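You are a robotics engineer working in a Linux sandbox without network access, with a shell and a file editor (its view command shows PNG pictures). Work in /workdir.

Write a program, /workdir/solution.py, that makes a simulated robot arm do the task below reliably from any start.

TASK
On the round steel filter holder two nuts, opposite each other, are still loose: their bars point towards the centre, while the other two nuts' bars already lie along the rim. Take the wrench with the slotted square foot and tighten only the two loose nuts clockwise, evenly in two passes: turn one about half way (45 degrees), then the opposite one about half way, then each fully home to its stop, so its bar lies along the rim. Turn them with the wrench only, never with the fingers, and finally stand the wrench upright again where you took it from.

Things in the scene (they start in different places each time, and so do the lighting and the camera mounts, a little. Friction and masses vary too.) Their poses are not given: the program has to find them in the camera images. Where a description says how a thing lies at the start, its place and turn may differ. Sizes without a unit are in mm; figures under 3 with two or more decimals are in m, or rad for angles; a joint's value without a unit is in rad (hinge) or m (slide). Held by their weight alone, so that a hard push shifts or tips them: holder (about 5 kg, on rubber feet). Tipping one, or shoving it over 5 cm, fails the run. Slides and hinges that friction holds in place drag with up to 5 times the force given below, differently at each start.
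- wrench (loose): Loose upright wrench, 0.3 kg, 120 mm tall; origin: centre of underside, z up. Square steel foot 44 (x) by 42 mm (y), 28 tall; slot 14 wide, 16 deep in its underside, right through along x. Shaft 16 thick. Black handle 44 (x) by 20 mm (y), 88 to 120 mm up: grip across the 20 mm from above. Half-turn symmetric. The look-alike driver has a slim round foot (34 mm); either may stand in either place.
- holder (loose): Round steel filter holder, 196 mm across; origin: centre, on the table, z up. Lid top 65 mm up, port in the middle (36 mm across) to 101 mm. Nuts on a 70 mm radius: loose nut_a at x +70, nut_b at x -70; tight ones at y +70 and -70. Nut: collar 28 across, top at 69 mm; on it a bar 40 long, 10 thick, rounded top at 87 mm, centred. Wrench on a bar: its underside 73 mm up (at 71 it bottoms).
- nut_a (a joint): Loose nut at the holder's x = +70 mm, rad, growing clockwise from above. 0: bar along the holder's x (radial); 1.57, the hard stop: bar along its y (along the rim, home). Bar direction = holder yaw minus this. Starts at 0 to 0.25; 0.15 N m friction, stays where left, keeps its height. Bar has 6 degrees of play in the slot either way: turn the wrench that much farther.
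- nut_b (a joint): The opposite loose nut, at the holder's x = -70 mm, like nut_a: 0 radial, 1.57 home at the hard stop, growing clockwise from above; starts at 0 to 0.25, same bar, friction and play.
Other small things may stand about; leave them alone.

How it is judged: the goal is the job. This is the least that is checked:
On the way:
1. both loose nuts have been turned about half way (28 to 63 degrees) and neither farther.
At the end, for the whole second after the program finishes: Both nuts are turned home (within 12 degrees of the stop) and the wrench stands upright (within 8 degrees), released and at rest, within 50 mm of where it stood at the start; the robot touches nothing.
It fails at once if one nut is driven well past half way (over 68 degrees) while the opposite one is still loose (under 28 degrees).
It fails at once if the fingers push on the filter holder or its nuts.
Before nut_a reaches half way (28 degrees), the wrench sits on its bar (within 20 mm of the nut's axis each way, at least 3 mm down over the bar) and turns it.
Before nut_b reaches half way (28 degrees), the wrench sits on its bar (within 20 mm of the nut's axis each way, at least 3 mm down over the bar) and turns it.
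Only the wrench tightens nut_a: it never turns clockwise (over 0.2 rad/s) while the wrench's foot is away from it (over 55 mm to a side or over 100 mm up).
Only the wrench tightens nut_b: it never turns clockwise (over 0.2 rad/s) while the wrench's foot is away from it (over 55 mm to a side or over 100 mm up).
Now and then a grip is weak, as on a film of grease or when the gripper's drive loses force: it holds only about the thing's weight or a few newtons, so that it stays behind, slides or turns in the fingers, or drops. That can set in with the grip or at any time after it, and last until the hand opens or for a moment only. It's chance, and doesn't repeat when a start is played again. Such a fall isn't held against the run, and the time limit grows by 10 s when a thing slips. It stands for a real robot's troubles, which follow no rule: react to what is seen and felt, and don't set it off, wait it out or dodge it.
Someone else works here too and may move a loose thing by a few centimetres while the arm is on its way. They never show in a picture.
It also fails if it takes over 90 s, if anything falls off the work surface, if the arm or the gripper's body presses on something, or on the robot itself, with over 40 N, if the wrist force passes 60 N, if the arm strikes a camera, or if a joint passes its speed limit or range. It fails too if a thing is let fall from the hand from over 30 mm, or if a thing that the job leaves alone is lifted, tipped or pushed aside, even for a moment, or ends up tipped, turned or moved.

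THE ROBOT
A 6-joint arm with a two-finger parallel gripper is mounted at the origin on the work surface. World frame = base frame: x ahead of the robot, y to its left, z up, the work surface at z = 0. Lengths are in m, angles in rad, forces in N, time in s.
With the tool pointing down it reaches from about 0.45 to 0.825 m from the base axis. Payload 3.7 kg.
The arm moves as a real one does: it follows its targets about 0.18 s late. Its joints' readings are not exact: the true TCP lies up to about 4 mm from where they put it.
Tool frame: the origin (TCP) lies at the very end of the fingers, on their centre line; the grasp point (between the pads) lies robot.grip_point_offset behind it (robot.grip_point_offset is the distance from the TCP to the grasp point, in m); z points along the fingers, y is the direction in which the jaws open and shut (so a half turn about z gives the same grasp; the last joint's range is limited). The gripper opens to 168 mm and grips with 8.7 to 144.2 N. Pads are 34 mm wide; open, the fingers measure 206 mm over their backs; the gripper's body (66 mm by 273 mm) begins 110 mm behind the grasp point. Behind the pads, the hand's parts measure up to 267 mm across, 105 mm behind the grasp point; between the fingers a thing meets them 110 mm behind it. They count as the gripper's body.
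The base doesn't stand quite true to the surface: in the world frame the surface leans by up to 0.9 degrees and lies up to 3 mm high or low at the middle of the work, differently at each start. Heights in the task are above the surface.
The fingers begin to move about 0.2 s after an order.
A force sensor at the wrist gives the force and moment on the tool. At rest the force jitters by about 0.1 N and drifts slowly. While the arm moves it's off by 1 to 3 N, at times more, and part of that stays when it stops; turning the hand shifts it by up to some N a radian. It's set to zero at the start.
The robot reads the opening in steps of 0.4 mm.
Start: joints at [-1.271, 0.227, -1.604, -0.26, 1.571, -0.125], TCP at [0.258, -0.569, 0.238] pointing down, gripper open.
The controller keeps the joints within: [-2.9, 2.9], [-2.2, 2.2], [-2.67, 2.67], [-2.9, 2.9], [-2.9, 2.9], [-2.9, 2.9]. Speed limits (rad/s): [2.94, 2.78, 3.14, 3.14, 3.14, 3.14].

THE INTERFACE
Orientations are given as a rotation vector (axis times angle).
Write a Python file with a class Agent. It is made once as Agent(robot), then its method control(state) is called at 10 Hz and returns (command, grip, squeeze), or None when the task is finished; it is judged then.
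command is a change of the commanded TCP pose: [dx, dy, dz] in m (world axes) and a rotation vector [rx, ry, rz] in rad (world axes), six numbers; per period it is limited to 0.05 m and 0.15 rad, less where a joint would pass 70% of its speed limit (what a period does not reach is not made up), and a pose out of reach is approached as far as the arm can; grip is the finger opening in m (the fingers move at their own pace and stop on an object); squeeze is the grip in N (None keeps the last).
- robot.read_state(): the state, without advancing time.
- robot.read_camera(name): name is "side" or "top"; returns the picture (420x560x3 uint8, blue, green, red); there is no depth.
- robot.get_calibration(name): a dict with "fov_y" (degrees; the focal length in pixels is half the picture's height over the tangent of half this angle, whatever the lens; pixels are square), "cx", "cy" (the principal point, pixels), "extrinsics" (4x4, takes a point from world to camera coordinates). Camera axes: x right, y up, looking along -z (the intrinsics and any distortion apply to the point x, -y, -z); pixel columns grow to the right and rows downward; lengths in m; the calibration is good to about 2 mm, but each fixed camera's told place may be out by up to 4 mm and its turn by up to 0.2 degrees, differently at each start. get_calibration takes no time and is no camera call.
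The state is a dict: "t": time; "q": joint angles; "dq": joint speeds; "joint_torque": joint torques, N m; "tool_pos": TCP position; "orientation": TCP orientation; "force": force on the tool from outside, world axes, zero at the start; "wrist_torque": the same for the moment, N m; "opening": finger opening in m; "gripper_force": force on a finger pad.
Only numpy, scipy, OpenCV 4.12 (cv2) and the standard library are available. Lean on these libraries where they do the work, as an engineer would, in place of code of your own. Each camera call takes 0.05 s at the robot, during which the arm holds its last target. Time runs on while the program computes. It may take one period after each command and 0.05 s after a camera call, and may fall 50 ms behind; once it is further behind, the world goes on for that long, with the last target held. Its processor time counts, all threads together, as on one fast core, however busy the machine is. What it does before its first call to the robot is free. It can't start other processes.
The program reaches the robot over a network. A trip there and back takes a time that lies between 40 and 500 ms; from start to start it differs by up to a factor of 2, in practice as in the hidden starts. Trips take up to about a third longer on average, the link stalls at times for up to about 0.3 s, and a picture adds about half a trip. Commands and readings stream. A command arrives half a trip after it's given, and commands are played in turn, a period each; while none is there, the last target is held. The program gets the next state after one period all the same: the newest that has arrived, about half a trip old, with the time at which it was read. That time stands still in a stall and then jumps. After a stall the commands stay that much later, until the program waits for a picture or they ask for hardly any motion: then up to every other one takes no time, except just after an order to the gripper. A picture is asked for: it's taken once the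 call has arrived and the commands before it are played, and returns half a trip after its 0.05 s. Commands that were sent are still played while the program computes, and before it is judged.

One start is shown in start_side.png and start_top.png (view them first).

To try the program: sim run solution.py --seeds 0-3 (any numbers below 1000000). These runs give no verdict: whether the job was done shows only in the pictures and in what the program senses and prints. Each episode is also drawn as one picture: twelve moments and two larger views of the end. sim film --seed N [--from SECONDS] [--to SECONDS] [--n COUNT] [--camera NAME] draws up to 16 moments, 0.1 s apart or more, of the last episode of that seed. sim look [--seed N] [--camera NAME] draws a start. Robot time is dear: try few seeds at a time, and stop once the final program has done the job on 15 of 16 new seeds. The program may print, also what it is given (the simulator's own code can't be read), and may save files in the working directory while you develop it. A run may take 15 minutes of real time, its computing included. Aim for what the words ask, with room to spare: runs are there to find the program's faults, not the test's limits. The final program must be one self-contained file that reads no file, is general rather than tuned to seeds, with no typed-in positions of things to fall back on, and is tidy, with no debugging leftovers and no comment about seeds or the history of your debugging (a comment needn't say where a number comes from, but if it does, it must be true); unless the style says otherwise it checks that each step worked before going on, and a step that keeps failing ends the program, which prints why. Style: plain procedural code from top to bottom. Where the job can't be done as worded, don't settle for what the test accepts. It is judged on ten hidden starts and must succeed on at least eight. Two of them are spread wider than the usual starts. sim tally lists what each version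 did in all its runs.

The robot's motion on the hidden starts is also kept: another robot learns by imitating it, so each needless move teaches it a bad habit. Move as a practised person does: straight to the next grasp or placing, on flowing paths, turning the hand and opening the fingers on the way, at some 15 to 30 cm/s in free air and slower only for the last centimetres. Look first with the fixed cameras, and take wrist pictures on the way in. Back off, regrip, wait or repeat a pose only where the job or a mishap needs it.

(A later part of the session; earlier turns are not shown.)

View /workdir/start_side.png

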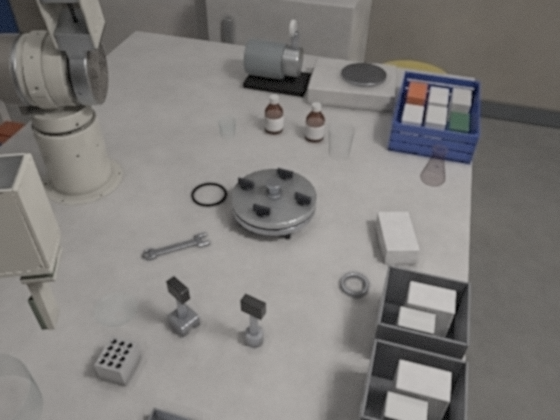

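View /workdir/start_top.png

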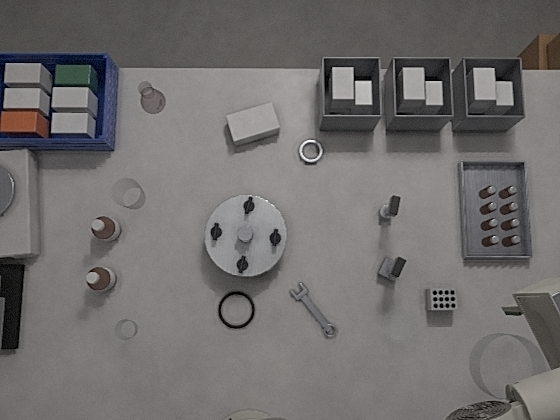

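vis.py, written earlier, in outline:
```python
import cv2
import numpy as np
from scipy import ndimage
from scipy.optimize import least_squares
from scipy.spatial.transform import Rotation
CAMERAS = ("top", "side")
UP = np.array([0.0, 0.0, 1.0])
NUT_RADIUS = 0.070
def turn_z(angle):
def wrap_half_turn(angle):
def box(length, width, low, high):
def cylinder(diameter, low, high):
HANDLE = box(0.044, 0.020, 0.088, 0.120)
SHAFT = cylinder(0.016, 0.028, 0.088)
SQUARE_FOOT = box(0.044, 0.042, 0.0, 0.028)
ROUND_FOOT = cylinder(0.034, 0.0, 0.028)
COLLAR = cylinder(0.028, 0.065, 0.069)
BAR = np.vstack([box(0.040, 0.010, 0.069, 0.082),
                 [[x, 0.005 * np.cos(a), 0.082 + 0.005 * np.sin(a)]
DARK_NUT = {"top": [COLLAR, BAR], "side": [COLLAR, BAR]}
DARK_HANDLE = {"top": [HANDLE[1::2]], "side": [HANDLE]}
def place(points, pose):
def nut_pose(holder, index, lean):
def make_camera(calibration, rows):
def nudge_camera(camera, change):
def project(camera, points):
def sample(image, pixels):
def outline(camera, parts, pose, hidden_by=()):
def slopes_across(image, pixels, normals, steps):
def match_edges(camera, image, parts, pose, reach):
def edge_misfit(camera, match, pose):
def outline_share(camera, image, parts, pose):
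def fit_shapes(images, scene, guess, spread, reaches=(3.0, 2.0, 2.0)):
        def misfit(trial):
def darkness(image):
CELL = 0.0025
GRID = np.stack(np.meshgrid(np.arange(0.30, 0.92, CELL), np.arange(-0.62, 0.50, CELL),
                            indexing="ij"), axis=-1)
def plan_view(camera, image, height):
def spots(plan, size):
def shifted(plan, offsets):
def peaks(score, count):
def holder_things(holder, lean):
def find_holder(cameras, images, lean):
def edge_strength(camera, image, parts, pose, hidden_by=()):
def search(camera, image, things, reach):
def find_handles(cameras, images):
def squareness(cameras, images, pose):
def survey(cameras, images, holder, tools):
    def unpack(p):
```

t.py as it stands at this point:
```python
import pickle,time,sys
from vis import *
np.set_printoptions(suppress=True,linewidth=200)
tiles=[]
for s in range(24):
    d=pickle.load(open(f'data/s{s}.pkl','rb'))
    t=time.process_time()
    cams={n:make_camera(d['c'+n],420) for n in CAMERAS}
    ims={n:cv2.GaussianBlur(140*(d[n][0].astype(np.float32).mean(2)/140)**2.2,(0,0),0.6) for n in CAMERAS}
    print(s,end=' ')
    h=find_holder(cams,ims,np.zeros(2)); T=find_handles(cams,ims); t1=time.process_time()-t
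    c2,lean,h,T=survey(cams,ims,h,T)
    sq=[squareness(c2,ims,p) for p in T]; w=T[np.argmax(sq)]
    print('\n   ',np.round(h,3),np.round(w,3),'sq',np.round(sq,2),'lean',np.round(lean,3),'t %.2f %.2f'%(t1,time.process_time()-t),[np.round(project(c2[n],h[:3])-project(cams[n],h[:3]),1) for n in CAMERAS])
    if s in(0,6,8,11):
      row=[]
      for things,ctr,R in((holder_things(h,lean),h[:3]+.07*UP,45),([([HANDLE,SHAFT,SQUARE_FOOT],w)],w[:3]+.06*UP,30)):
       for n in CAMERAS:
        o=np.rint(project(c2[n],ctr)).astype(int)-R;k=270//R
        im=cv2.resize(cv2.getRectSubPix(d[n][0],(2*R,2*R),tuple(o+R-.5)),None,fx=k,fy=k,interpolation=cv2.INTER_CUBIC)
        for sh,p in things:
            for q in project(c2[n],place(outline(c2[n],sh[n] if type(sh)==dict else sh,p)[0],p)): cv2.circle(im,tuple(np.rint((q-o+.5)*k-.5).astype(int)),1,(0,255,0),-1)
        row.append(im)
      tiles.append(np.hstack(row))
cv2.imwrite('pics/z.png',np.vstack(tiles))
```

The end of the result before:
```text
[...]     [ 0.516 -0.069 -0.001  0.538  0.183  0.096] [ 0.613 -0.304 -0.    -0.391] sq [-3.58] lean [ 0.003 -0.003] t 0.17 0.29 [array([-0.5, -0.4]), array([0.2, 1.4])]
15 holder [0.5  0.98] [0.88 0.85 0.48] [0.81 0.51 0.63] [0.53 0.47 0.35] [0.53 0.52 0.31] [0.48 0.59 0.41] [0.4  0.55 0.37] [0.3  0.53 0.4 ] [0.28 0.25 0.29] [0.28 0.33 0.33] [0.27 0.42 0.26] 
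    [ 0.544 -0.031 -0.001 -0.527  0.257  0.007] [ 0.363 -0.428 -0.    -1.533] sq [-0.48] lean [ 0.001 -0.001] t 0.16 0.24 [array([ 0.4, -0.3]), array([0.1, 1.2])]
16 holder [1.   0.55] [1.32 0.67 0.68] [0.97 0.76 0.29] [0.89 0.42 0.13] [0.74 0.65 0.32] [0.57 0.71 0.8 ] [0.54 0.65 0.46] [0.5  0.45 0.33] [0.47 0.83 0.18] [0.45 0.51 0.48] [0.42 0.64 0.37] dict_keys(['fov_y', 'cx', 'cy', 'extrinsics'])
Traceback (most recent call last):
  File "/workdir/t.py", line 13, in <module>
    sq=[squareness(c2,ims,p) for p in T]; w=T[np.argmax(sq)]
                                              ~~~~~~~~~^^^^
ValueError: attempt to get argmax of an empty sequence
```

```bash
cd /workdir; sed -i 's/range(24)/(1,6,8,2)/; s/if s in(0,6,8,11)/if 1/' t.py; python3 t.py >/dev/null && echo ok
```

View /workdir/pics/z.png

```text
ok
```

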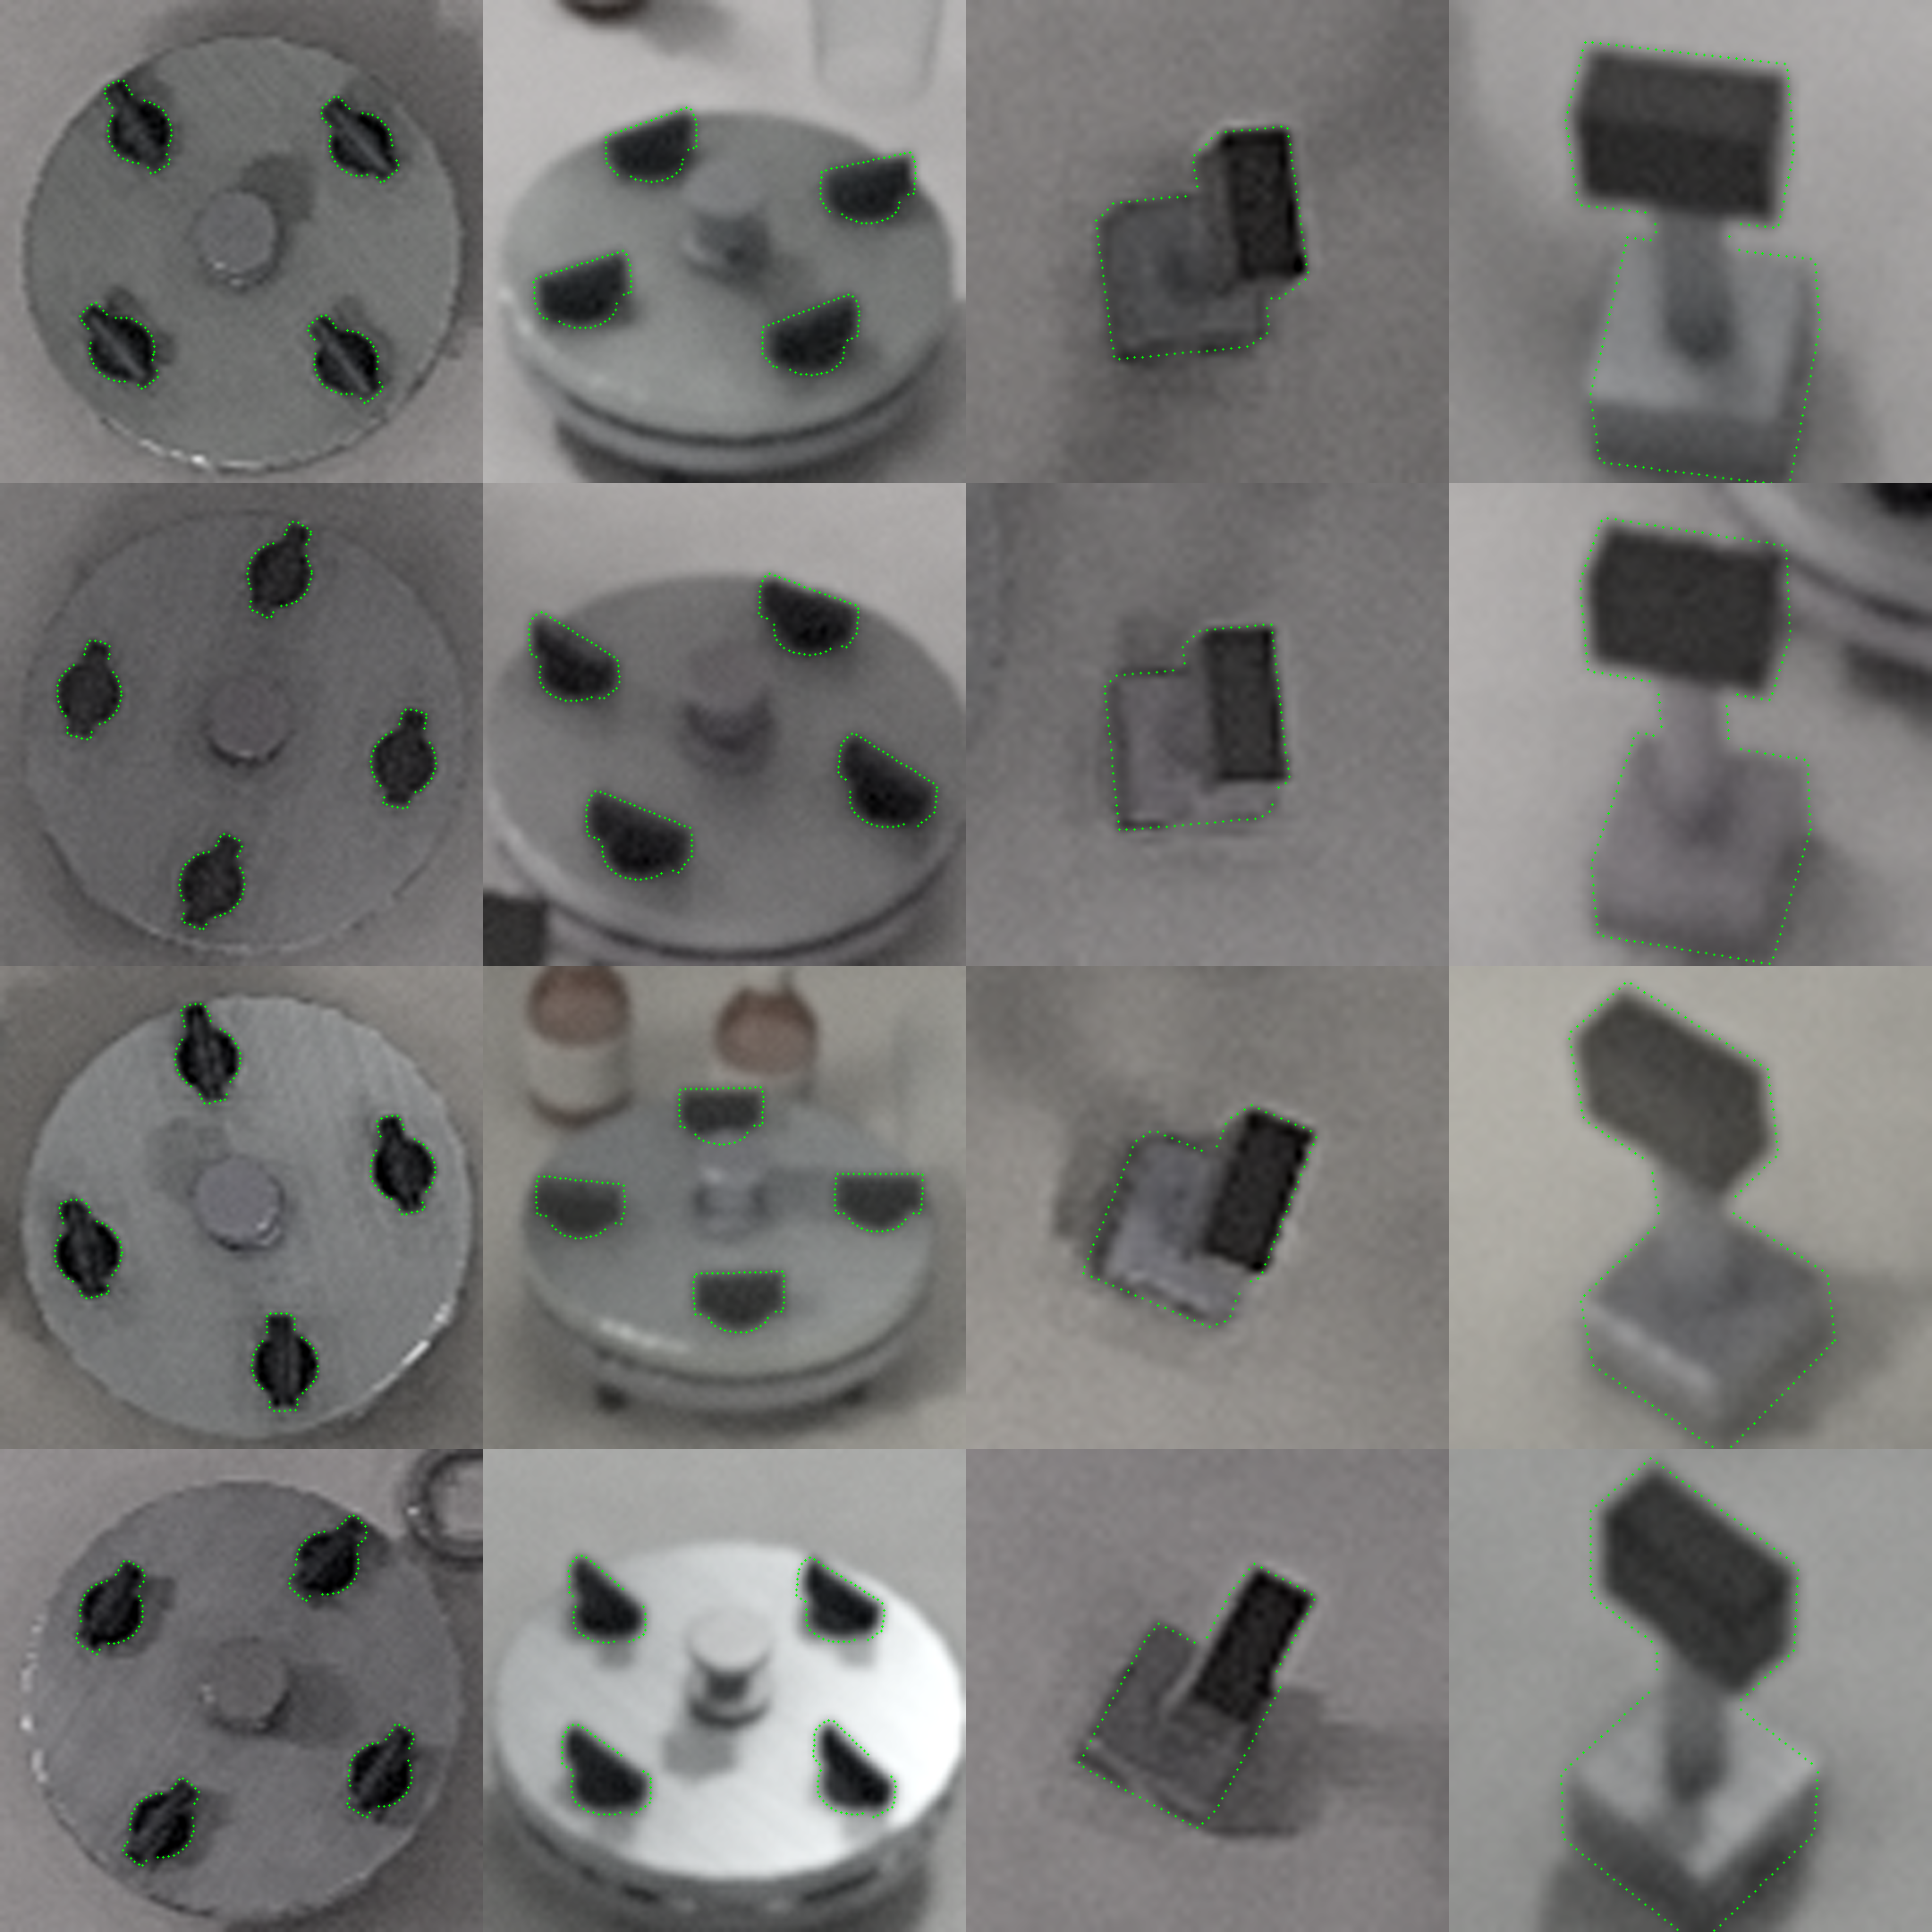

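```bash
cd /workdir; cp vis.py vis_edge.py; cat > vis.py <<'E'
import cv2
import numpy as np
from scipy import ndimage
from scipy.interpolate import make_interp_spline
from scipy.optimize import least_squares
from scipy.spatial.transform import Rotation

cv2.setNumThreads(1)

# ------------------------------------------------------------------ the things
# A pose is (x, y, z, yaw). A holder is (x, y, z, yaw, turn of nut 0, turn of nut 1).

UP = np.array([0.0, 0.0, 1.0])
NUT_RADIUS = 0.070
NUT_HEIGHT = 0.076          # middle of a nut, above the holder's origin
HANDLE_HEIGHT = 0.104       # middle of a handle, above the tool's underside


def turn_z(angle):
    return cv2.Rodrigues(float(angle) * UP)[0]


def wrap_half_turn(angle):
    return (angle + np.pi / 2) % np.pi - np.pi / 2


def box(length, width, low, high):
    return np.array([[x * length / 2, y * width / 2, z]
                     for x in (-1, 1) for y in (-1, 1) for z in (low, high)])


def cylinder(diameter, low, high):
    return np.array([[diameter / 2 * np.cos(a), diameter / 2 * np.sin(a), z]
                     for a in np.arange(16) * np.pi / 8 for z in (low, high)])


# A shape lists convex parts by their corners, the hindmost part first.
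HANDLE = box(0.044, 0.020, 0.088, 0.120)
SHAFT = cylinder(0.016, 0.028, 0.088)
WRENCH = [box(0.044, 0.042, 0.0, 0.028), SHAFT, HANDLE]
DRIVER = [cylinder(0.034, 0.0, 0.028), cylinder(0.034, 0.028, 0.028), SHAFT, HANDLE]
NUT = [cylinder(0.028, 0.065, 0.069),
       np.vstack([box(0.040, 0.010, 0.069, 0.084), box(0.040, 0.004, 0.084, 0.087)]),
       box(0.040, 0.004, 0.086, 0.087)]


def place(shape, pose):
    turn = turn_z(pose[3])
    return [part @ turn.T + pose[:3] for part in shape]


def nut_pose(holder, index, lean=np.zeros(2)):
    """Nuts 0 and 1 are the loose ones."""
    bearing = holder[3] + (0, np.pi, np.pi / 2, -np.pi / 2)[index]
    arm = NUT_RADIUS * np.array([np.cos(bearing), np.sin(bearing)])
    turned = holder[4 + index] if index < 2 else 0.0
    return np.array([holder[0] + arm[0], holder[1] + arm[1], holder[2] + lean @ arm, holder[3] - turned])


# ---------------------------------------------------------------------- vision

CAMERAS = ("top", "side")
LENS_BLUR = {"top": 0.4, "side": 0.9}       # pixels
CELL = 0.0025
GRID = np.stack(np.meshgrid(np.arange(0.28, 0.90, CELL), np.arange(-0.60, 0.50, CELL), indexing="ij"), -1)


def make_camera(name, calibration, rows):
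    pose = np.diag([1.0, -1.0, -1.0]) @ np.asarray(calibration["extrinsics"])[:3]
    return {"focal": rows / 2 / np.tan(np.radians(calibration["fov_y"]) / 2),
            "centre": np.array([calibration["cx"], calibration["cy"]]) - HALF,
            "turn": pose[:, :3], "place": -pose[:, :3].T @ pose[:, 3], "blur": LENS_BLUR[name]}
HALF=0.0

def project(camera, points):
    seen = (points - camera["place"]) @ camera["turn"].T
    return camera["centre"] + camera["focal"] * seen[..., :2] / seen[..., 2:]


def back_project(camera, pixel, height):
    ray = np.r_[(pixel - camera["centre"]) / camera["focal"], 1.0] @ camera["turn"]
    return camera["place"] + ray * (height - camera["place"][2]) / ray[2]


def brightness(picture):
    return (cv2.cvtColor(picture, cv2.COLOR_BGR2GRAY).astype(np.float32) / 255) ** GAMMA
GAMMA=1.6

def band_pass(image, blur=0.0):
    return (cv2.GaussianBlur(image, (0, 0), np.hypot(0.6, blur))
            - cv2.GaussianBlur(image, (0, 0), np.hypot(2.0, blur)))


def shade_patches(camera, parts):
    """Convex pieces of a placed shape that may each have their own shade, hindmost first."""
    for part in parts:
        yield part
        if len(part) == 8 and np.linalg.norm(part[1] - part[0]) > 0.01:
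            for faces in ((part[:4], part[4:]), (part[::2], part[1::2])):
                for face in faces:
                    if (face.mean(0) - part.mean(0)) @ (camera["place"] - face.mean(0)) > 0:
                        yield face


def coverage(camera, corners, pixels, grow=0.0):
    hull = cv2.convexHull(project(camera, corners).astype(np.float32))[:, 0]
    outward = (np.roll(hull, -1, axis=0) - hull)[:, ::-1] * np.float32([1, -1])
    outward /= np.linalg.norm(outward, axis=1, keepdims=True) + 1e-9
    outside = (np.tensordot(outward, pixels, 1) - (hull * outward).sum(1)[:, None, None]).max(0)
    return np.clip(0.5 + grow - outside, 0, 1)


def vertex(three):
    """Where the parabola through three samples peaks, from the middle one."""
    if len(three) < 3:
        return 0.0
    return float(np.clip((three[2] - three[0]) / max(2 * (2 * three[1] - three[0] - three[2]), 1e-9), -1, 1))


def match(camera, image, parts, reach, window=None):
    """Slide a placed shape over the picture, letting each face take whatever shade suits best.

    Returns the share of the picture's detail that the shape explains (0 to 1) and the shift in
    pixels. Only the picture on and near the parts in window counts (all parts by default).
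    """
    window = window or parts
    extent = project(camera, np.vstack(window))
    low, high = np.floor(extent.min(0)).astype(int) - 6, np.ceil(extent.max(0)).astype(int) + 7
    pixels = np.float32(np.meshgrid(np.arange(low[0], high[0]), np.arange(low[1], high[1])))
    mask = np.max([coverage(camera, part, pixels, 2.5) for part in window], axis=0)
    faces = []
    for patch in shade_patches(camera, parts):
        cover = coverage(camera, patch, pixels)
        faces = [face * (1 - cover) for face in faces] + [cover]
    faces = np.array([(band_pass(face, camera["blur"]) * mask).ravel() for face in faces])
    powers, mixes = np.linalg.eigh(faces @ faces.T)
    kernels = (mixes / np.sqrt(np.abs(powers) + 0.02)).T @ faces
    size = high - low + 2 * reach
    detail = band_pass(cv2.getRectSubPix(image, tuple(size), tuple((low + high - 1) / 2)))
    explained = sum(cv2.matchTemplate(detail, kernel.reshape(mask.shape) * mask, cv2.TM_CCORR) ** 2
                    for kernel in kernels)
    score = explained / (cv2.matchTemplate(detail ** 2, mask ** 2, cv2.TM_CCORR) + 1e-6 * mask.sum())
    _, best, _, (column, row) = cv2.minMaxLoc(score)
    return best, np.array([column + vertex(score[row, max(column - 1, 0):column + 2]),
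                           row + vertex(score[max(row - 1, 0):row + 2, column])]) - reach


def match_over(values, match_at):
    """Match at evenly spaced values of one more unknown; returns score, shift and the best value."""
    scores, shifts = zip(*map(match_at, values))
    best = int(np.argmax(scores))
    at = best + vertex(scores[max(best - 1, 0):best + 2])
    between = lambda series: np.interp(at, np.arange(len(values)), series)
    return scores[best], np.array([between(axis) for axis in np.transpose(shifts)]), between(values)


def locate(camera, image, shape, pose, height, reach, turns=(0.0,), parts_seen=None):
    """Find an upright shape near a pose, at the same level; returns the score and the pose."""
    def match_at(turn):
        parts = place(shape, pose + [0, 0, 0, turn])
        return match(camera, image, parts, reach, parts[:parts_seen])

    score, shift, turn = match_over(turns, match_at)
    middle = pose[:3] + height * UP
    spot = back_project(camera, project(camera, middle) + shift, middle[2])
    return score, np.array([spot[0], spot[1], pose[2], pose[3] + turn])


def fan(step, count):
    return step * np.arange(-count, count + 1)


def plan_view(camera, image, height):
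    pixels = project(camera, np.dstack([GRID, np.full(GRID.shape[:2], height)]))
    plan = cv2.remap(image, pixels.astype(np.float32), None, cv2.INTER_LINEAR, borderMode=cv2.BORDER_REPLICATE)
    return np.log(plan + 0.02)


def shifted(plan, offsets):
    return np.array([np.roll(plan, -np.rint(offset[:2] / CELL).astype(int), (0, 1)) for offset in offsets])


def best_poses(scores, yaws, count):
    top = scores.max(0)
    cells = np.argwhere(top == ndimage.maximum_filter(top, 15))
    cells = cells[np.argsort(-top[tuple(cells.T)])[:count]]
    return [np.array([*GRID[i, j], 0.0, yaws[np.argmax(scores[:, i, j])]]) for i, j in cells]


def find_holder(camera, image):
    """Four dark spots on a circle, seen from above; all four bars lie near the holder's x axis."""
    plan = plan_view(camera, image, NUT_HEIGHT)
    spots = cv2.GaussianBlur(plan, (0, 0), 0.024 / CELL) - cv2.GaussianBlur(plan, (0, 0), 0.008 / CELL)
    yaws = np.radians(np.arange(0, 90, 3))
    scores = np.array([shifted(spots, [nut_pose([0, 0, 0, yaw, 0, 0], i) for i in range(4)]).min(0)
                       for yaw in yaws])
    for pose in best_poses(scores, yaws, 3):
        options = []
        for quarter in (0, np.pi / 2):
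            holder = np.r_[pose[:3], pose[3] - quarter, 0.12, 0.12]
            options.append((np.mean([match(camera, image, place(NUT, nut_pose(holder, i)), 3)[0]
                                     for i in range(4)]), holder))
        score, holder = max(options, key=lambda option: option[0])
        dbg('holder', [o[0] for o in options])
        if score > 0.7:
            return holder
    return None


def find_tools(cameras, images):
    """The upright tools as (shape, pose), the one that is most like the wrench first."""
    plan = cv2.blur(plan_view(cameras["top"], images["top"], 0.120), (2, 2))
    inside = np.array([[x, y, 0] for x in (-0.016, 0, 0.016) for y in (-0.004, 0.004)])
    around = np.array([[x, y, 0] for x in (-0.014, 0.014) for y in (-0.016, 0.016)]
                      + [[-0.028, 0, 0], [0.028, 0, 0]])
    yaws = np.radians(np.arange(-90, 90, 10))
    scores = np.array([shifted(plan, around @ turn_z(yaw).T).min(0)
                       - shifted(plan, inside @ turn_z(yaw).T).max(0) for yaw in yaws])
    tools = []
    for pose in best_poses(scores, yaws, 14):
        score, pose = locate(cameras["top"], images["top"], WRENCH, pose, HANDLE_HEIGHT, 4, fan(0.15, 1))
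        if score < 0.6:
            dbg('  rej',score)
            continue
        square, slim = (np.array([match(cameras[name], images[name], place(shape, pose), 8)[0]
                                  for name in CAMERAS]) for shape in (WRENCH, DRIVER))
        dbg('  cand',pose,square,slim,np.log((1 - slim) / (1 - square)))
        if np.maximum(square, slim).min() > 0.6:
            tools.append((np.log((1 - slim) / (1 - square)).sum(), pose))
        if len(tools) == 2:
            break
    tools.sort(key=lambda tool: -tool[0])
    return [(WRENCH if squareness > 0 else DRIVER, pose) for squareness, pose in tools]


def survey(cameras, images, holder, tools):
    """Fit the holder, the tools, the surface and the cameras' mounting errors to both pictures."""
    def unpack(p):
        lean = p[13:15]
        on_surface = lambda q: np.concatenate([q[:2], [p[12] + lean @ (q[:2] - holder[:2])], q[2:]])
        mounted = {name: {**cameras[name], "place": cameras[name]["place"] + error[:3],
                          "turn": cv2.Rodrigues(error[3:])[0] @ cameras[name]["turn"]}
                   for name, error in zip(CAMERAS, p[:12].reshape(2, 6))}
        return mounted, lean, on_surface(p[15:20]), [on_surface(q) for q in p[20:].reshape(-1, 3)]

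    def sightings(camera, poses):
        return np.column_stack([project(camera, poses[:, :3] + np.outer(heights, UP)) / 0.25, poses[:, 3] / 0.03])

    def misfit(change):
        mounted, lean, fitted, stands = unpack(guess + change * spread)
        poses = np.array([nut_pose(fitted, i, lean) for i in range(4)] + stands)
        error = np.ravel([sightings(mounted[name], poses) - seen[name] for name in CAMERAS])
        global ERR; ERR=error.reshape(2,-1,3)*[.25,.25,.03*57.3]
        return np.r_[error / (1 + (error / 2) ** 2) ** 0.25, change]

    things = [(NUT, nut_pose(holder, i)) for i in range(4)] + tools
    heights = [NUT_HEIGHT] * 4 + [0.08] * len(tools)
    seen = {name: sightings(cameras[name], np.array(
                [locate(cameras[name], images[name], shape, pose, height, 8, fan(0.07, 3 if shape is NUT else 1))[1]
                 for (shape, pose), height in zip(things, heights)])) for name in CAMERAS}
    guess = np.concatenate([np.zeros(15), np.delete(holder, 2)] + [np.delete(pose, 2) for _, pose in tools])
    spread = np.array(([0.002] * 3 + [0.0016] * 3) * 2 + [0.002, 0.008, 0.008]
                      + [0.05, 0.05, 0.2, 0.3, 0.3] + [0.05, 0.05, 0.3] * len(tools))
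    return unpack(guess + least_squares(misfit, np.zeros(len(guess)), method="lm", ftol=1e-3).x * spread)

def dbg(*a): print(*[np.round(x,4) if not isinstance(x,str) else x for x in a])
E
cat > t.py <<'E'
import pickle,time,sys,vis
from vis import *
np.set_printoptions(suppress=True,linewidth=200)
def go(verbose):
  if not verbose: vis.dbg=lambda *a:0
  E=[];Z=[]
  for s in range(24):
    d=pickle.load(open(f'data/s{s}.pkl','rb'))
    t=time.process_time()
    cams={n:make_camera(n,d['c'+n],420) for n in CAMERAS}
    ims={n:brightness(d[n][0]) for n in CAMERAS}
    h=find_holder(cams['top'],ims['top']); T=find_tools(cams,ims); t1=time.process_time()-t
    if [x[0] is WRENCH for x in T]!=[True,False]: print('BAD',s);continue
    c2,lean,h,T=survey(cams,ims,h,T)
    vis.dbg(s,h,T[0],lean,t1,time.process_time()-t);E.append(vis.ERR);Z.append([h[2]*1e3,T[0][2]*1e3,*lean*1e3,*np.ravel([project(c2[n],h[:3])-project(cams[n],h[:3]) for n in CAMERAS])])
  E=np.array(E);print(np.round(np.sqrt((E**2).mean(0)).reshape(2,-1),2));print(np.round(np.mean(Z,0),2),np.round(np.std(Z,0),2))
go(1)
for vis.GAMMA,vis.HALF in((1,0),(2.2,0),(2.2,.5)): print(vis.GAMMA,vis.HALF);go(0)
E
OMP_NUM_THREADS=1 OPENBLAS_NUM_THREADS=1 python3 t.py
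```

```text
holder [0.1579 0.8   ]
  rej 0.2203
  rej 0.2723
  cand [ 0.5973 -0.2918  0.      0.1705] [0.6799 0.818 ] [0.6794 0.5119] [0.0016 0.9866]
  rej 0.2325
  rej 0.3173
  rej 0.3225
  rej 0.5861
  rej 0.1524
  rej 0.1946
  rej 0.2766
  rej 0.1572
  rej 0.16
  rej 0.1068
  rej 0.1111
BAD 0
holder [0.6382 0.1246]
holder [0.6376 0.1209]
holder [0.0872 0.1026]
  rej 0.2079
  rej 0.2819
  cand [ 0.4626 -0.2592  0.     -0.0119] [0.7366 0.5029] [0.8157 0.5759] [-0.3574 -0.1588]
  cand [ 0.5778 -0.3546  0.      0.0493] [0.7965 0.6149] [0.7545 0.6265] [ 0.1876 -0.0305]
  rej 0.284
  rej 0.1026
  rej 0.2845
  rej 0.1953
  rej 0.1701
  rej 0.2277
  rej 0.0951
  rej 0.0914
  rej 0.0861
  rej 0.1826
BAD 1
holder [0.1378 0.536 ]
holder [0.1384 0.6364]
holder [0.1286 0.6408]
  cand [ 0.6224 -0.3179  0.     -0.4991] [0.7732 0.5952] [0.6951 0.4863] [0.2961 0.2381]
  rej 0.2329
  cand [ 0.4454 -0.2977  0.     -0.6736] [0.6418 0.4673] [0.7475 0.5747] [-0.3498 -0.2251]
  rej 0.2882
  rej 0.2163
  rej 0.1211
  rej 0.3182
  rej 0.2086
  rej 0.2466
  rej 0.1292
  rej 0.1388
  rej 0.1559
  rej 0.2637
  rej 0.2454
BAD 2
holder [0.7171 0.1097]
  rej 0.3552
  cand [ 0.4104 -0.2732  0.     -0.0286] [0.7133 0.3704] [0.7718 0.5239] [-0.2282 -0.2794]
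  rej 0.1882
  rej 0.3106
  rej 0.2574
  rej 0.0939
  rej 0.2058
  rej 0.1902
  rej 0.2385
  rej 0.1996
  rej 0.0952
  rej 0.0971
  rej 0.3212
  rej 0.1653
BAD 3
holder [0.1381 0.7892]
  rej 0.1987
  rej 0.2807
  cand [ 0.498  -0.3005  0.     -0.1398] [0.7316 0.4626] [0.8033 0.6208] [-0.3109 -0.3487]
  rej 0.27
  rej 0.2477
  rej 0.2214
  rej 0.2075
  cand [ 0.6526 -0.2548  0.     -0.4991] [0.6452 0.6763] [0.6101 0.584 ] [0.0944 0.2509]
4 [ 0.5707 -0.046  -0.0003 -0.8624  0.2131  0.2683] [ 0.6527 -0.2574 -0.0027 -0.462 ] [-0.0072  0.0086] 0.1973 0.355
holder [0.155 0.626]
holder [0.1489 0.6612]
holder [0.0925 0.0998]
  rej 0.577
  rej 0.5353
  rej 0.206
  rej 0.2455
  rej 0.2765
  rej 0.0748
  rej 0.2554
  rej 0.226
  rej 0.191
  rej 0.1284
  rej 0.0961
  rej 0.1122
  rej 0.1251
  rej 0.1733
BAD 5
holder [0.1347 0.7703]
  rej 0.2534
  rej 0.2228
  cand [ 0.5108 -0.2704  0.      0.063 ] [0.7805 0.5732] [0.7503 0.5582] [0.1289 0.0345]
  rej 0.2567
  rej 0.3586
  cand [ 0.6261 -0.314   0.      0.15  ] [0.7174 0.5143] [0.7602 0.5913] [-0.1641 -0.1726]
  rej 0.2605
  rej 0.2309
  rej 0.2514
  rej 0.1513
  rej 0.1067
  rej 0.081
  rej 0.386
  rej 0.3583
BAD 6
holder [0.1132 0.7095]
  rej 0.2683
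  rej 0.1988
  rej 0.2203
  cand [ 0.4397 -0.2669  0.     -0.4991] [0.6723 0.3743] [0.788  0.4934] [-0.4353 -0.2111]
  rej 0.3513
  rej 0.2161
  cand [ 0.6227 -0.2977  0.      0.5417] [0.7719 0.6438] [0.7067 0.602 ] [0.2515 0.1109]
  rej 0.4157
  rej 0.2021
  rej 0.0813
  rej 0.1539
  rej 0.5109
  rej 0.1397
  rej 0.2824
BAD 7
holder [0.8237 0.1273]
  rej 0.1129
  rej 0.2027
  cand [ 0.6018 -0.3144  0.     -0.3245] [0.721 0.454] [0.756  0.5431] [-0.134  -0.1782]
  cand [ 0.4904 -0.3013  0.     -0.3415] [0.7787 0.5761] [0.7653 0.5211] [0.0588 0.1221]
  rej 0.2773
  rej 0.2981
  rej 0.2685
  rej 0.2356
  rej 0.0547
  rej 0.1026
  rej 0.1326
  rej 0.1649
  rej 0.405
  rej 0.0594
BAD 8
holder [0.7104 0.1612]
  rej 0.2421
  rej 0.1366
  rej 0.3287
  cand [ 0.5527 -0.3357  0.     -0.7082] [0.7069 0.3601] [0.795  0.6409] [-0.3573 -0.5777]
  rej 0.2956
  rej 0.5165
  rej 0.2559
  rej 0.1239
  rej 0.2495
  rej 0.1151
  rej 0.1391
  rej 0.1125
  rej 0.1526
  rej 0.1886
BAD 9
holder [0.1413 0.7921]
  rej 0.142
  rej 0.229
  rej 0.3929
  cand [ 0.5775 -0.2744  0.      0.1991] [0.7073 0.6211] [0.691  0.6046] [0.0542 0.0426]
  cand [ 0.4311 -0.3368  0.     -0.0741] [0.743  0.5086] [0.8252 0.782 ] [-0.3853 -0.8129]
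10 [ 0.5212 -0.0249  0.0009 -0.4963  0.2052  0.2148] [ 0.5762 -0.2736 -0.0014  0.1739] [-0.0075  0.0078] 0.1488 0.3135
holder [0.121  0.8013]
  rej 0.2695
  cand [ 0.4017 -0.2844  0.     -0.5481] [0.7594 0.4943] [0.7207 0.4698] [0.149  0.0473]
  cand [ 0.6397 -0.2856  0.      0.2147] [0.7502 0.5973] [0.7932 0.6715] [-0.1888 -0.2037]
  rej 0.1275
  rej 0.2017
  rej 0.2989
  rej 0.2304
  rej 0.2412
  rej 0.2302
  rej 0.0813
  rej 0.0796
  rej 0.0738
  rej 0.0829
  rej 0.0734
BAD 11
holder [0.1242 0.7444]
  cand [ 0.6451 -0.2515  0.     -0.3488] [0.6441 0.6085] [0.6279 0.6214] [ 0.0443 -0.0334]
  rej 0.2909
  rej 0.5496
  rej 0.2217
  rej 0.2379
  rej 0.0822
  rej 0.1899
  rej 0.2169
  rej 0.231
  rej 0.2381
  rej 0.2094
  rej 0.3451
  rej 0.3384
  rej 0.0634
BAD 12
holder [0.5212 0.1054]
holder [0.0641 0.4791]
holder [0.0878 0.6034]
  rej 0.2233
  cand [ 0.4682 -0.2152  0.      0.156 ] [0.7304 0.5223] [0.7896 0.6287] [-0.248  -0.2519]
  cand [ 0.6054 -0.2526  0.     -0.5481] [0.7517 0.7828] [0.7247 0.4375] [0.1035 0.9518]
Traceback (most recent call last):
  File "/workdir/t.py", line 17, in <module>
    go(1)
    ~~^^^
  File "/workdir/t.py", line 14, in go
    c2,lean,h,T=survey(cams,ims,h,T)
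                ~~~~~~^^^^^^^^^^^^^^
  File "/workdir/vis.py", line 256, in survey
    things = [(NUT, nut_pose(holder, i)) for i in range(4)] + tools
                    ~~~~~~~~^^^^^^^^^^^
  File "/workdir/vis.py", line 54, in nut_pose
    bearing = holder[3] + (0, np.pi, np.pi / 2, -np.pi / 2)[index]
              ~~~~~~^^^
TypeError: 'NoneType' object is not subscriptable
```

```bash
cd /workdir; cat > t4.py <<'E'
import pickle,vis
from vis import *
np.set_printoptions(suppress=True,linewidth=200,precision=3)
P={1:[0.5778,-0.3546,0,0.0493],2:[0.6224,-0.3179,0,-.4991],6:[0.5108,-0.2704,0,.08],8:[0.4904,-0.3013,0,-.36],10:[.5775,-.2744,0,.19]}
D={s:pickle.load(open(f'data/s{s}.pkl','rb')) for s in P}
def sc(n,shape,win=None):
    r=[]
    for s in P:
        c=make_camera(n,D[s]['c'+n],420);im=brightness(D[s][n][0])
        _,p=locate(c,im,shape,np.array(P[s]),.08,8); pr=place(shape,p);r.append(match(c,im,pr,2,pr[win] if win else None)[0])
    return np.array(r)
for n in CAMERAS:
  for vis.GAMMA in(1,1.6,2.2):
    for b in(0,.4,.9,1.3):
        vis.LENS_BLUR[n]=b;print(n,vis.GAMMA,b,sc(n,WRENCH),sc(n,WRENCH,slice(0,1)))
vis.LENS_BLUR['side']=.9
for dims in((.044,.02,.088,.12),(.042,.02,.088,.12),(.042,.018,.089,.119),(.043,.019,.089,.119),(.042,.018,.090,.118),(.04,.018,.089,.119)):
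    print(dims,sc('side',WRENCH[:2]+[box(*dims)]),sc('top',WRENCH[:2]+[box(*dims)]))
im=D[6]['side'][0][:,:,1];print(im[272,212:250]);print(im[255:290,224]); im=D[6]['top'][0][:,:,1];print(im[234,350:380])
E
python3 t4.py
```

```text
top 1 0 [0.797 0.783 0.791 0.796 0.749] [0.611 0.609 0.723 0.706 0.698]
top 1 0.4 [0.802 0.792 0.795 0.798 0.754] [0.624 0.624 0.733 0.711 0.713]
top 1 0.9 [0.742 0.734 0.738 0.737 0.705] [0.608 0.58  0.695 0.662 0.688]
top 1 1.3 [0.637 0.62  0.635 0.632 0.614] [0.549 0.483 0.603 0.57  0.609]
top 1.6 0 [0.791 0.768 0.779 0.772 0.708] [0.605 0.572 0.709 0.666 0.664]
top 1.6 0.4 [0.795 0.776 0.784 0.776 0.714] [0.618 0.589 0.721 0.676 0.683]
top 1.6 0.9 [0.737 0.72  0.733 0.722 0.673] [0.608 0.557 0.691 0.645 0.676]
top 1.6 1.3 [0.636 0.613 0.636 0.626 0.592] [0.557 0.47  0.608 0.568 0.612]
top 2.2 0 [0.767 0.744 0.757 0.74  0.654] [0.59  0.533 0.686 0.624 0.622]
top 2.2 0.4 [0.769 0.748 0.763 0.744 0.661] [0.602 0.552 0.699 0.637 0.646]
top 2.2 0.9 [0.71  0.693 0.717 0.694 0.627] [0.596 0.529 0.677 0.618 0.654]
top 2.2 1.3 [0.614 0.591 0.626 0.604 0.556] [0.554 0.452 0.602 0.553 0.605]
side 1 0 [0.427 0.396 0.447 0.435 0.543] [0.589 0.57  0.367 0.379 0.512]
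side 1 0.4 [0.471 0.436 0.488 0.471 0.586] [0.614 0.605 0.392 0.402 0.55 ]
side 1 0.9 [0.562 0.525 0.567 0.552 0.661] [0.66  0.659 0.424 0.433 0.607]
side 1 1.3 [0.609 0.576 0.599 0.594 0.677] [0.657 0.673 0.431 0.43  0.606]
side 1.6 0 [0.486 0.466 0.504 0.5   0.567] [0.569 0.547 0.382 0.384 0.506]
side 1.6 0.4 [0.529 0.507 0.547 0.538 0.611] [0.595 0.586 0.408 0.407 0.542]
side 1.6 0.9 [0.612 0.592 0.621 0.615 0.681] [0.63  0.649 0.444 0.444 0.594]
side 1.6 1.3 [0.646 0.632 0.642 0.648 0.691] [0.627 0.657 0.439 0.442 0.593]
side 2.2 0 [0.537 0.518 0.556 0.561 0.584] [0.533 0.523 0.391 0.403 0.493]
side 2.2 0.4 [0.579 0.559 0.597 0.601 0.627] [0.56  0.559 0.417 0.425 0.53 ]
side 2.2 0.9 [0.652 0.636 0.661 0.671 0.693] [0.592 0.618 0.45  0.459 0.583]
side 2.2 1.3 [0.674 0.663 0.668 0.692 0.696] [0.586 0.624 0.442 0.455 0.581]
(0.044, 0.02, 0.088, 0.12) [0.652 0.636 0.661 0.671 0.693] [0.614 0.591 0.626 0.604 0.556]
(0.042, 0.02, 0.088, 0.12) [0.702 0.708 0.682 0.748 0.712] [0.605 0.589 0.608 0.595 0.554]
(0.042, 0.018, 0.089, 0.119) [0.824 0.809 0.768 0.819 0.775] [0.578 0.56  0.586 0.562 0.515]
(0.043, 0.019, 0.089, 0.119) [0.793 0.777 0.76  0.81  0.77 ] [0.6   0.575 0.608 0.587 0.54 ]
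(0.042, 0.018, 0.09, 0.118) [0.802 0.798 0.733 0.791 0.757] [0.56  0.557 0.58  0.551 0.508]
(0.04, 0.018, 0.089, 0.119) [0.775 0.78  0.718 0.778 0.738] [0.537 0.549 0.562 0.527 0.493]
[166 162 164 167 164 142 101  58  47  49  48  53  50  54  47  50  47  54  50  51  49  51  53  49  50  46  52  46  51  62  75  92  98 102 110 113 114 111]
[151 152 153 155 153 146 121  75  49  47  52  52  52  46  51  54  54  50  53  52  48  53  54  69 110 143 155 153 155 153 151 143 133 124 113]
[108 105  87  74  80  91  92  97  91  96  90  84  84  82  74  53  45  58  48  55  44  46  46  55 112 128 120 116 118 116]
```

```bash
cd /workdir; python3 - <<'E'
s=open('vis.py').read()
s=s.replace("HANDLE = box(0.044, 0.020, 0.088, 0.120)","HANDLE = box(0.043, 0.019, 0.089, 0.119)    # it looks slightly smaller than it is")
s=s.replace('"side": 0.9}       # pixels','"side": 1.1}       # pixels\nGAMMA = {"top": 1.2, "side": 2.2}')
s=s.replace("** GAMMA\nGAMMA=1.6\n","** GAMMA[name]\n\n").replace("def brightness(picture)","def brightness(name, picture)")
s=s.replace("if score > 0.7:","if score > 0.4:").replace("if score < 0.6:\n            dbg('  rej',score)","if score < 0.4:").replace(".min() > 0.6",".min() > 0.5")
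open('vis.py','w').write(s)
E
sed -i 's/brightness(d/brightness(n,d/; s/^for vis.GAMMA.*/vis.HALF=.5;go(0)/' t.py; OMP_NUM_THREADS=1 OPENBLAS_NUM_THREADS=1 python3 t.py
```

```text
holder [0.158  0.8073]
  cand [ 0.5977 -0.2922  0.      0.1667] [0.7307 0.7888] [0.7437 0.4899] [-0.0497  0.8815]
  cand [ 0.4582 -0.2122  0.     -0.4991] [0.6613 0.454 ] [0.7175 0.8415] [-0.1816 -1.2371]
0 [ 0.6017 -0.0457  0.0011 -0.7339  0.0276  0.2237] [ 0.5954 -0.2922 -0.0007  0.1501] [-0.0043  0.0071] 0.2036 0.3681
holder [0.6741 0.1117]
  cand [ 0.4629 -0.2595  0.     -0.0132] [0.788  0.7052] [0.8536 0.8017] [-0.3704 -0.3966]
  cand [ 0.5783 -0.3551  0.      0.0571] [0.8113 0.7854] [0.7886 0.7936] [ 0.1133 -0.0391]
1 [ 0.5881  0.0469 -0.002   0.7058  0.1713  0.072 ] [ 0.582  -0.359  -0.      0.0627] [-0.0096 -0.0046] 0.1437 0.3064
holder [0.1378 0.6864]
  cand [ 0.6225 -0.3182  0.     -0.4991] [0.784  0.7822] [0.7087 0.7251] [0.2989 0.233 ]
  cand [ 0.4454 -0.2981  0.     -0.6736] [0.7088 0.6493] [0.7997 0.7978] [-0.374  -0.5504]
2 [ 0.5946 -0.0406  0.     -0.5391  0.1852  0.1087] [ 0.6248 -0.3161 -0.0015 -0.4998] [0.0028 0.0059] 0.1319 0.2871
holder [0.7164 0.1087]
  cand [ 0.4106 -0.2739  0.     -0.0206] [0.7785 0.6165] [0.8325 0.8285] [-0.2794 -0.805 ]
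BAD 3
holder [0.1372 0.7658]
  cand [ 0.4985 -0.3012  0.     -0.1256] [0.7874 0.6796] [0.846  0.8636] [-0.3224 -0.8537]
  cand [ 0.6528 -0.2549  0.     -0.4991] [0.648  0.7871] [0.6182 0.7031] [0.0813 0.3326]
4 [ 0.5707 -0.0462  0.0002 -0.8621  0.1843  0.227 ] [ 0.6526 -0.2575 -0.0018 -0.4294] [-0.0081  0.0062] 0.2489 0.4567
holder [0.1544 0.6649]
  cand [ 0.5907 -0.292   0.     -0.1702] [0.7029 0.4783] [0.8139 0.7795] [-0.4676 -0.8612]
  cand [ 0.4592 -0.306   0.     -0.1684] [0.6933 0.7747] [0.6846 0.5238] [0.0279 0.7485]
5 [ 0.5284  0.0347  0.0003 -0.0846  0.2579  0.2573] [ 0.4602 -0.3069 -0.0033 -0.1654] [-0.0055  0.0118] 0.1625 0.3701
holder [0.142 0.779]
  cand [ 0.5113 -0.2711  0.      0.15  ] [0.7153 0.6625] [0.7175 0.6534] [-0.0078  0.0265]
  cand [ 0.6269 -0.3143  0.      0.15  ] [0.7583 0.6274] [0.7926 0.7537] [-0.1532 -0.4141]
6 [ 0.5554 -0.1121  0.0004 -0.2102  0.2459  0.2141] [ 0.5131 -0.2685  0.0007  0.0803] [-0.0042 -0.0007] 0.2031 0.4256
holder [0.1194 0.7284]
  cand [ 0.4399 -0.2673  0.     -0.4991] [0.7267 0.5909] [0.8205 0.7448] [-0.42   -0.4718]
  cand [ 0.6232 -0.2981  0.      0.5455] [0.8027 0.7949] [0.7548 0.7657] [0.2172 0.1331]
7 [ 0.6094  0.151   0.0011 -0.5728  0.1367  0.1431] [ 0.6226 -0.2974 -0.0027  0.5459] [0.0034 0.0085] 0.236 0.4464
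holder [0.8219 0.1233]
  cand [ 0.6019 -0.3148  0.     -0.3245] [0.7744 0.6871] [0.8051 0.7984] [-0.1463 -0.4395]
  cand [ 0.4904 -0.3019  0.     -0.3382] [0.8084 0.7806] [0.8109 0.7356] [-0.0134  0.1865]
8 [0.5497 0.163  0.0003 0.292  0.0144 0.218 ] [ 0.4904 -0.3017  0.0022 -0.3519] [-0.0025 -0.0037] 0.1947 0.4083
holder [0.7441 0.1556]
  cand [ 0.5535 -0.3371  0.     -0.6971] [0.7177 0.3613] [0.793  0.6803] [-0.3099 -0.6922]
  cand [ 0.4865 -0.2344  0.      0.3426] [0.6182 0.7991] [0.5671 0.5419] [0.1256 0.8243]
9 [ 0.6233  0.0196 -0.0002  0.1823  0.203   0.2748] [ 0.4823 -0.2343  0.0016  0.3313] [-0.0091 -0.0017] 0.2079 0.4285
holder [0.1438 0.8401]
  cand [ 0.5778 -0.2747  0.      0.1991] [0.7414 0.7577] [0.7427 0.7215] [-0.0053  0.1394]
  cand [ 0.4313 -0.3372  0.     -0.0619] [0.7564 0.5683] [0.8219 0.8551] [-0.313 -1.092]
10 [ 0.5211 -0.0253  0.0016 -0.4965  0.2004  0.2263] [ 0.576  -0.274  -0.0007  0.1749] [-0.0076  0.0077] 0.1886 0.4038
holder [0.1204 0.8055]
  cand [ 0.4017 -0.2847  0.     -0.5481] [0.8087 0.6321] [0.7838 0.6149] [0.1224 0.0457]
  cand [ 0.6399 -0.2863  0.      0.2396] [0.7976 0.7353] [0.8362 0.8284] [-0.212  -0.4337]
11 [ 0.4923  0.0221 -0.0009 -0.2472  0.0389  0.0291] [ 0.4042 -0.2853 -0.0011 -0.6178] [ 0.0023 -0.0001] 0.1742 0.3873
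holder [0.1183 0.7457]
  cand [ 0.6451 -0.2519  0.     -0.3459] [0.6884 0.7537] [0.6625 0.7901] [ 0.0798 -0.1599]
  cand [ 0.4482 -0.3089  0.      0.1475] [0.6578 0.6477] [0.7215 0.7256] [-0.2059 -0.25  ]
BAD 12
holder [0.5424 0.1033]
  cand [ 0.4687 -0.2155  0.      0.1559] [0.7754 0.6626] [0.8245 0.7949] [-0.2465 -0.4979]
  cand [ 0.6055 -0.2528  0.     -0.5481] [0.7537 0.8142] [0.7364 0.4533] [0.068  1.0794]
13 [ 0.511   0.1135  0.0007 -0.0171  0.14    0.2209] [ 0.6013 -0.2551 -0.0009 -0.5416] [-0.0042  0.0033] 0.194 0.415
holder [0.5476 0.0801]
  cand [ 0.4807 -0.262   0.      0.5475] [0.7647 0.7401] [0.7842 0.6654] [-0.0865  0.2527]
  cand [ 0.3371 -0.5894  0.     -1.4208] [0.4428 0.019 ] [0.4451 0.0198] [-0.0042 -0.0008]
  cand [ 0.6151 -0.3039  0.     -0.3638] [0.6933 0.6112] [0.7921 0.7897] [-0.3885 -0.6147]
14 [ 0.5168 -0.07   -0.0005  0.5405  0.1336  0.0855] [ 0.4812 -0.2644 -0.001   0.5551] [0.0042 0.0022] 0.2612 0.4876
holder [0.1364 0.732 ]
  cand [ 0.4882 -0.2747  0.     -0.0245] [0.6572 0.7426] [0.587  0.7075] [0.1861 0.1276]
BAD 15
holder [0.6998 0.1345]
  cand [ 0.4654 -0.3098  0.      0.3736] [0.741  0.6754] [0.7859 0.7381] [-0.1903 -0.2145]
  cand [ 0.5453 -0.2625  0.      0.2206] [0.7291 0.6924] [0.7268 0.7164] [ 0.0082 -0.081 ]
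BAD 16
holder [0.1428 0.7681]
  cand [ 0.5993 -0.3205  0.      0.15  ] [0.7065 0.4817] [0.8355 0.7285] [-0.5791 -0.6466]
  cand [ 0.4167 -0.3149  0.      0.0363] [0.6517 0.7421] [0.6171 0.5271] [0.0949 0.6062]
17 [ 0.477  -0.0681 -0.0008 -0.5247  0.275   0.2546] [ 0.4187 -0.3179 -0.0022  0.0317] [0.0022 0.005 ] 0.2151 0.453
holder [0.1212 0.8015]
  cand [ 0.4487 -0.305   0.      0.1433] [0.7775 0.7865] [0.7813 0.7582] [-0.0169  0.1245]
  cand [ 0.6366 -0.3005  0.      0.3245] [0.696  0.6865] [0.7804 0.8541] [-0.3252 -0.765 ]
18 [ 0.5295  0.1169  0.0002 -0.2493  0.193   0.1345] [ 0.4487 -0.3047 -0.0013  0.1441] [-0.0009  0.0038] 0.215 0.4225
holder [0.0903 0.7358]
  cand [ 0.6287 -0.2367  0.      0.0337] [0.7203 0.6267] [0.7934 0.737 ] [-0.3028 -0.3504]
  cand [ 0.8977 -0.2671  0.     -1.5463] [0.4803 0.3076] [0.4669 0.2809] [0.0255 0.0378]
  cand [ 0.4538 -0.2999  0.     -0.001 ] [0.7644 0.7285] [0.6161 0.6998] [0.4882 0.1003]
19 [ 0.6393  0.0994  0.     -0.502   0.1745  0.2022] [ 0.4525 -0.302  -0.0031 -0.0112] [0.0056 0.0051] 0.2425 0.4543
holder [0.7963 0.1521]
  cand [ 0.6216 -0.3369  0.     -0.0105] [0.7727 0.7132] [0.8079 0.8185] [-0.1681 -0.4578]
BAD 20
holder [0.0872 0.7394]
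  cand [ 0.4345 -0.277   0.     -0.7038] [0.6864 0.6683] [0.7497 0.5755] [-0.2257  0.2467]
  cand [ 0.6204 -0.2473  0.      0.3245] [0.6661 0.6352] [0.7333 0.8068] [-0.2248 -0.6356]
21 [ 0.5686  0.1271 -0.001  -0.5533  0.0802  0.282 ] [ 0.4307 -0.2775  0.0032 -0.7368] [-0.0087 -0.0074] 0.2217 0.4383
holder [0.8175 0.1357]
  cand [ 0.6187 -0.2995  0.     -0.3245] [0.7172 0.6853] [0.7873 0.8221] [-0.2847 -0.5703]
  cand [ 0.4642 -0.2438  0.      0.3736] [0.7741 0.8226] [0.7573 0.818 ] [0.072  0.0254]
22 [0.6036 0.0342 0.0003 0.6653 0.0863 0.0764] [ 0.4641 -0.2428  0.0019  0.3039] [-0.0094 -0.0009] 0.1927 0.3982
holder [0.1251 0.8279]
  cand [ 0.4688 -0.2849  0.     -0.4991] [0.6612 0.6124] [0.7405 0.7224] [-0.2666 -0.3338]
  cand [ 0.656  -0.3145  0.     -0.1337] [0.8153 0.7069] [0.6063 0.7412] [ 0.7571 -0.1246]
23 [ 0.5738  0.1314 -0.0004 -0.15    0.1304  0.0792] [ 0.6532 -0.3123  0.0027 -0.0987] [ 0.0072 -0.0058] 0.168 0.3927
[[0.1  0.14 1.36 0.07 0.07 1.99 0.15 0.09 0.96 0.11 0.12 1.04 0.1  0.1  0.77 0.09 0.13 1.02]
 [0.17 2.15 1.38 0.63 1.57 2.59 0.19 0.59 4.5  0.91 1.14 3.38 0.07 0.1  0.79 0.1  0.11 1.04]]
[ 0.02 -0.43 -2.44  2.19 -0.14 -0.33 -0.52  0.11] [0.81 1.91 5.48 5.19 0.65 0.9  0.84 0.83]
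BAD 1
BAD 3
BAD 12
BAD 15
BAD 16
BAD 20
BAD 21
[[0.07 0.14 1.61 0.1  0.14 1.81 0.07 0.1  0.85 0.09 0.11 1.16 0.1  0.09 0.66 0.08 0.12 0.87]
 [0.13 0.62 1.6  0.73 1.63 2.91 0.17 0.37 4.59 0.91 1.16 2.6  0.07 0.1  0.66 0.09 0.08 0.88]]
[ 0.02 -0.59 -1.07  2.5   0.08  0.14 -0.03  0.09] [0.59 1.84 4.76 5.03 0.61 0.82 0.78 0.61]
```

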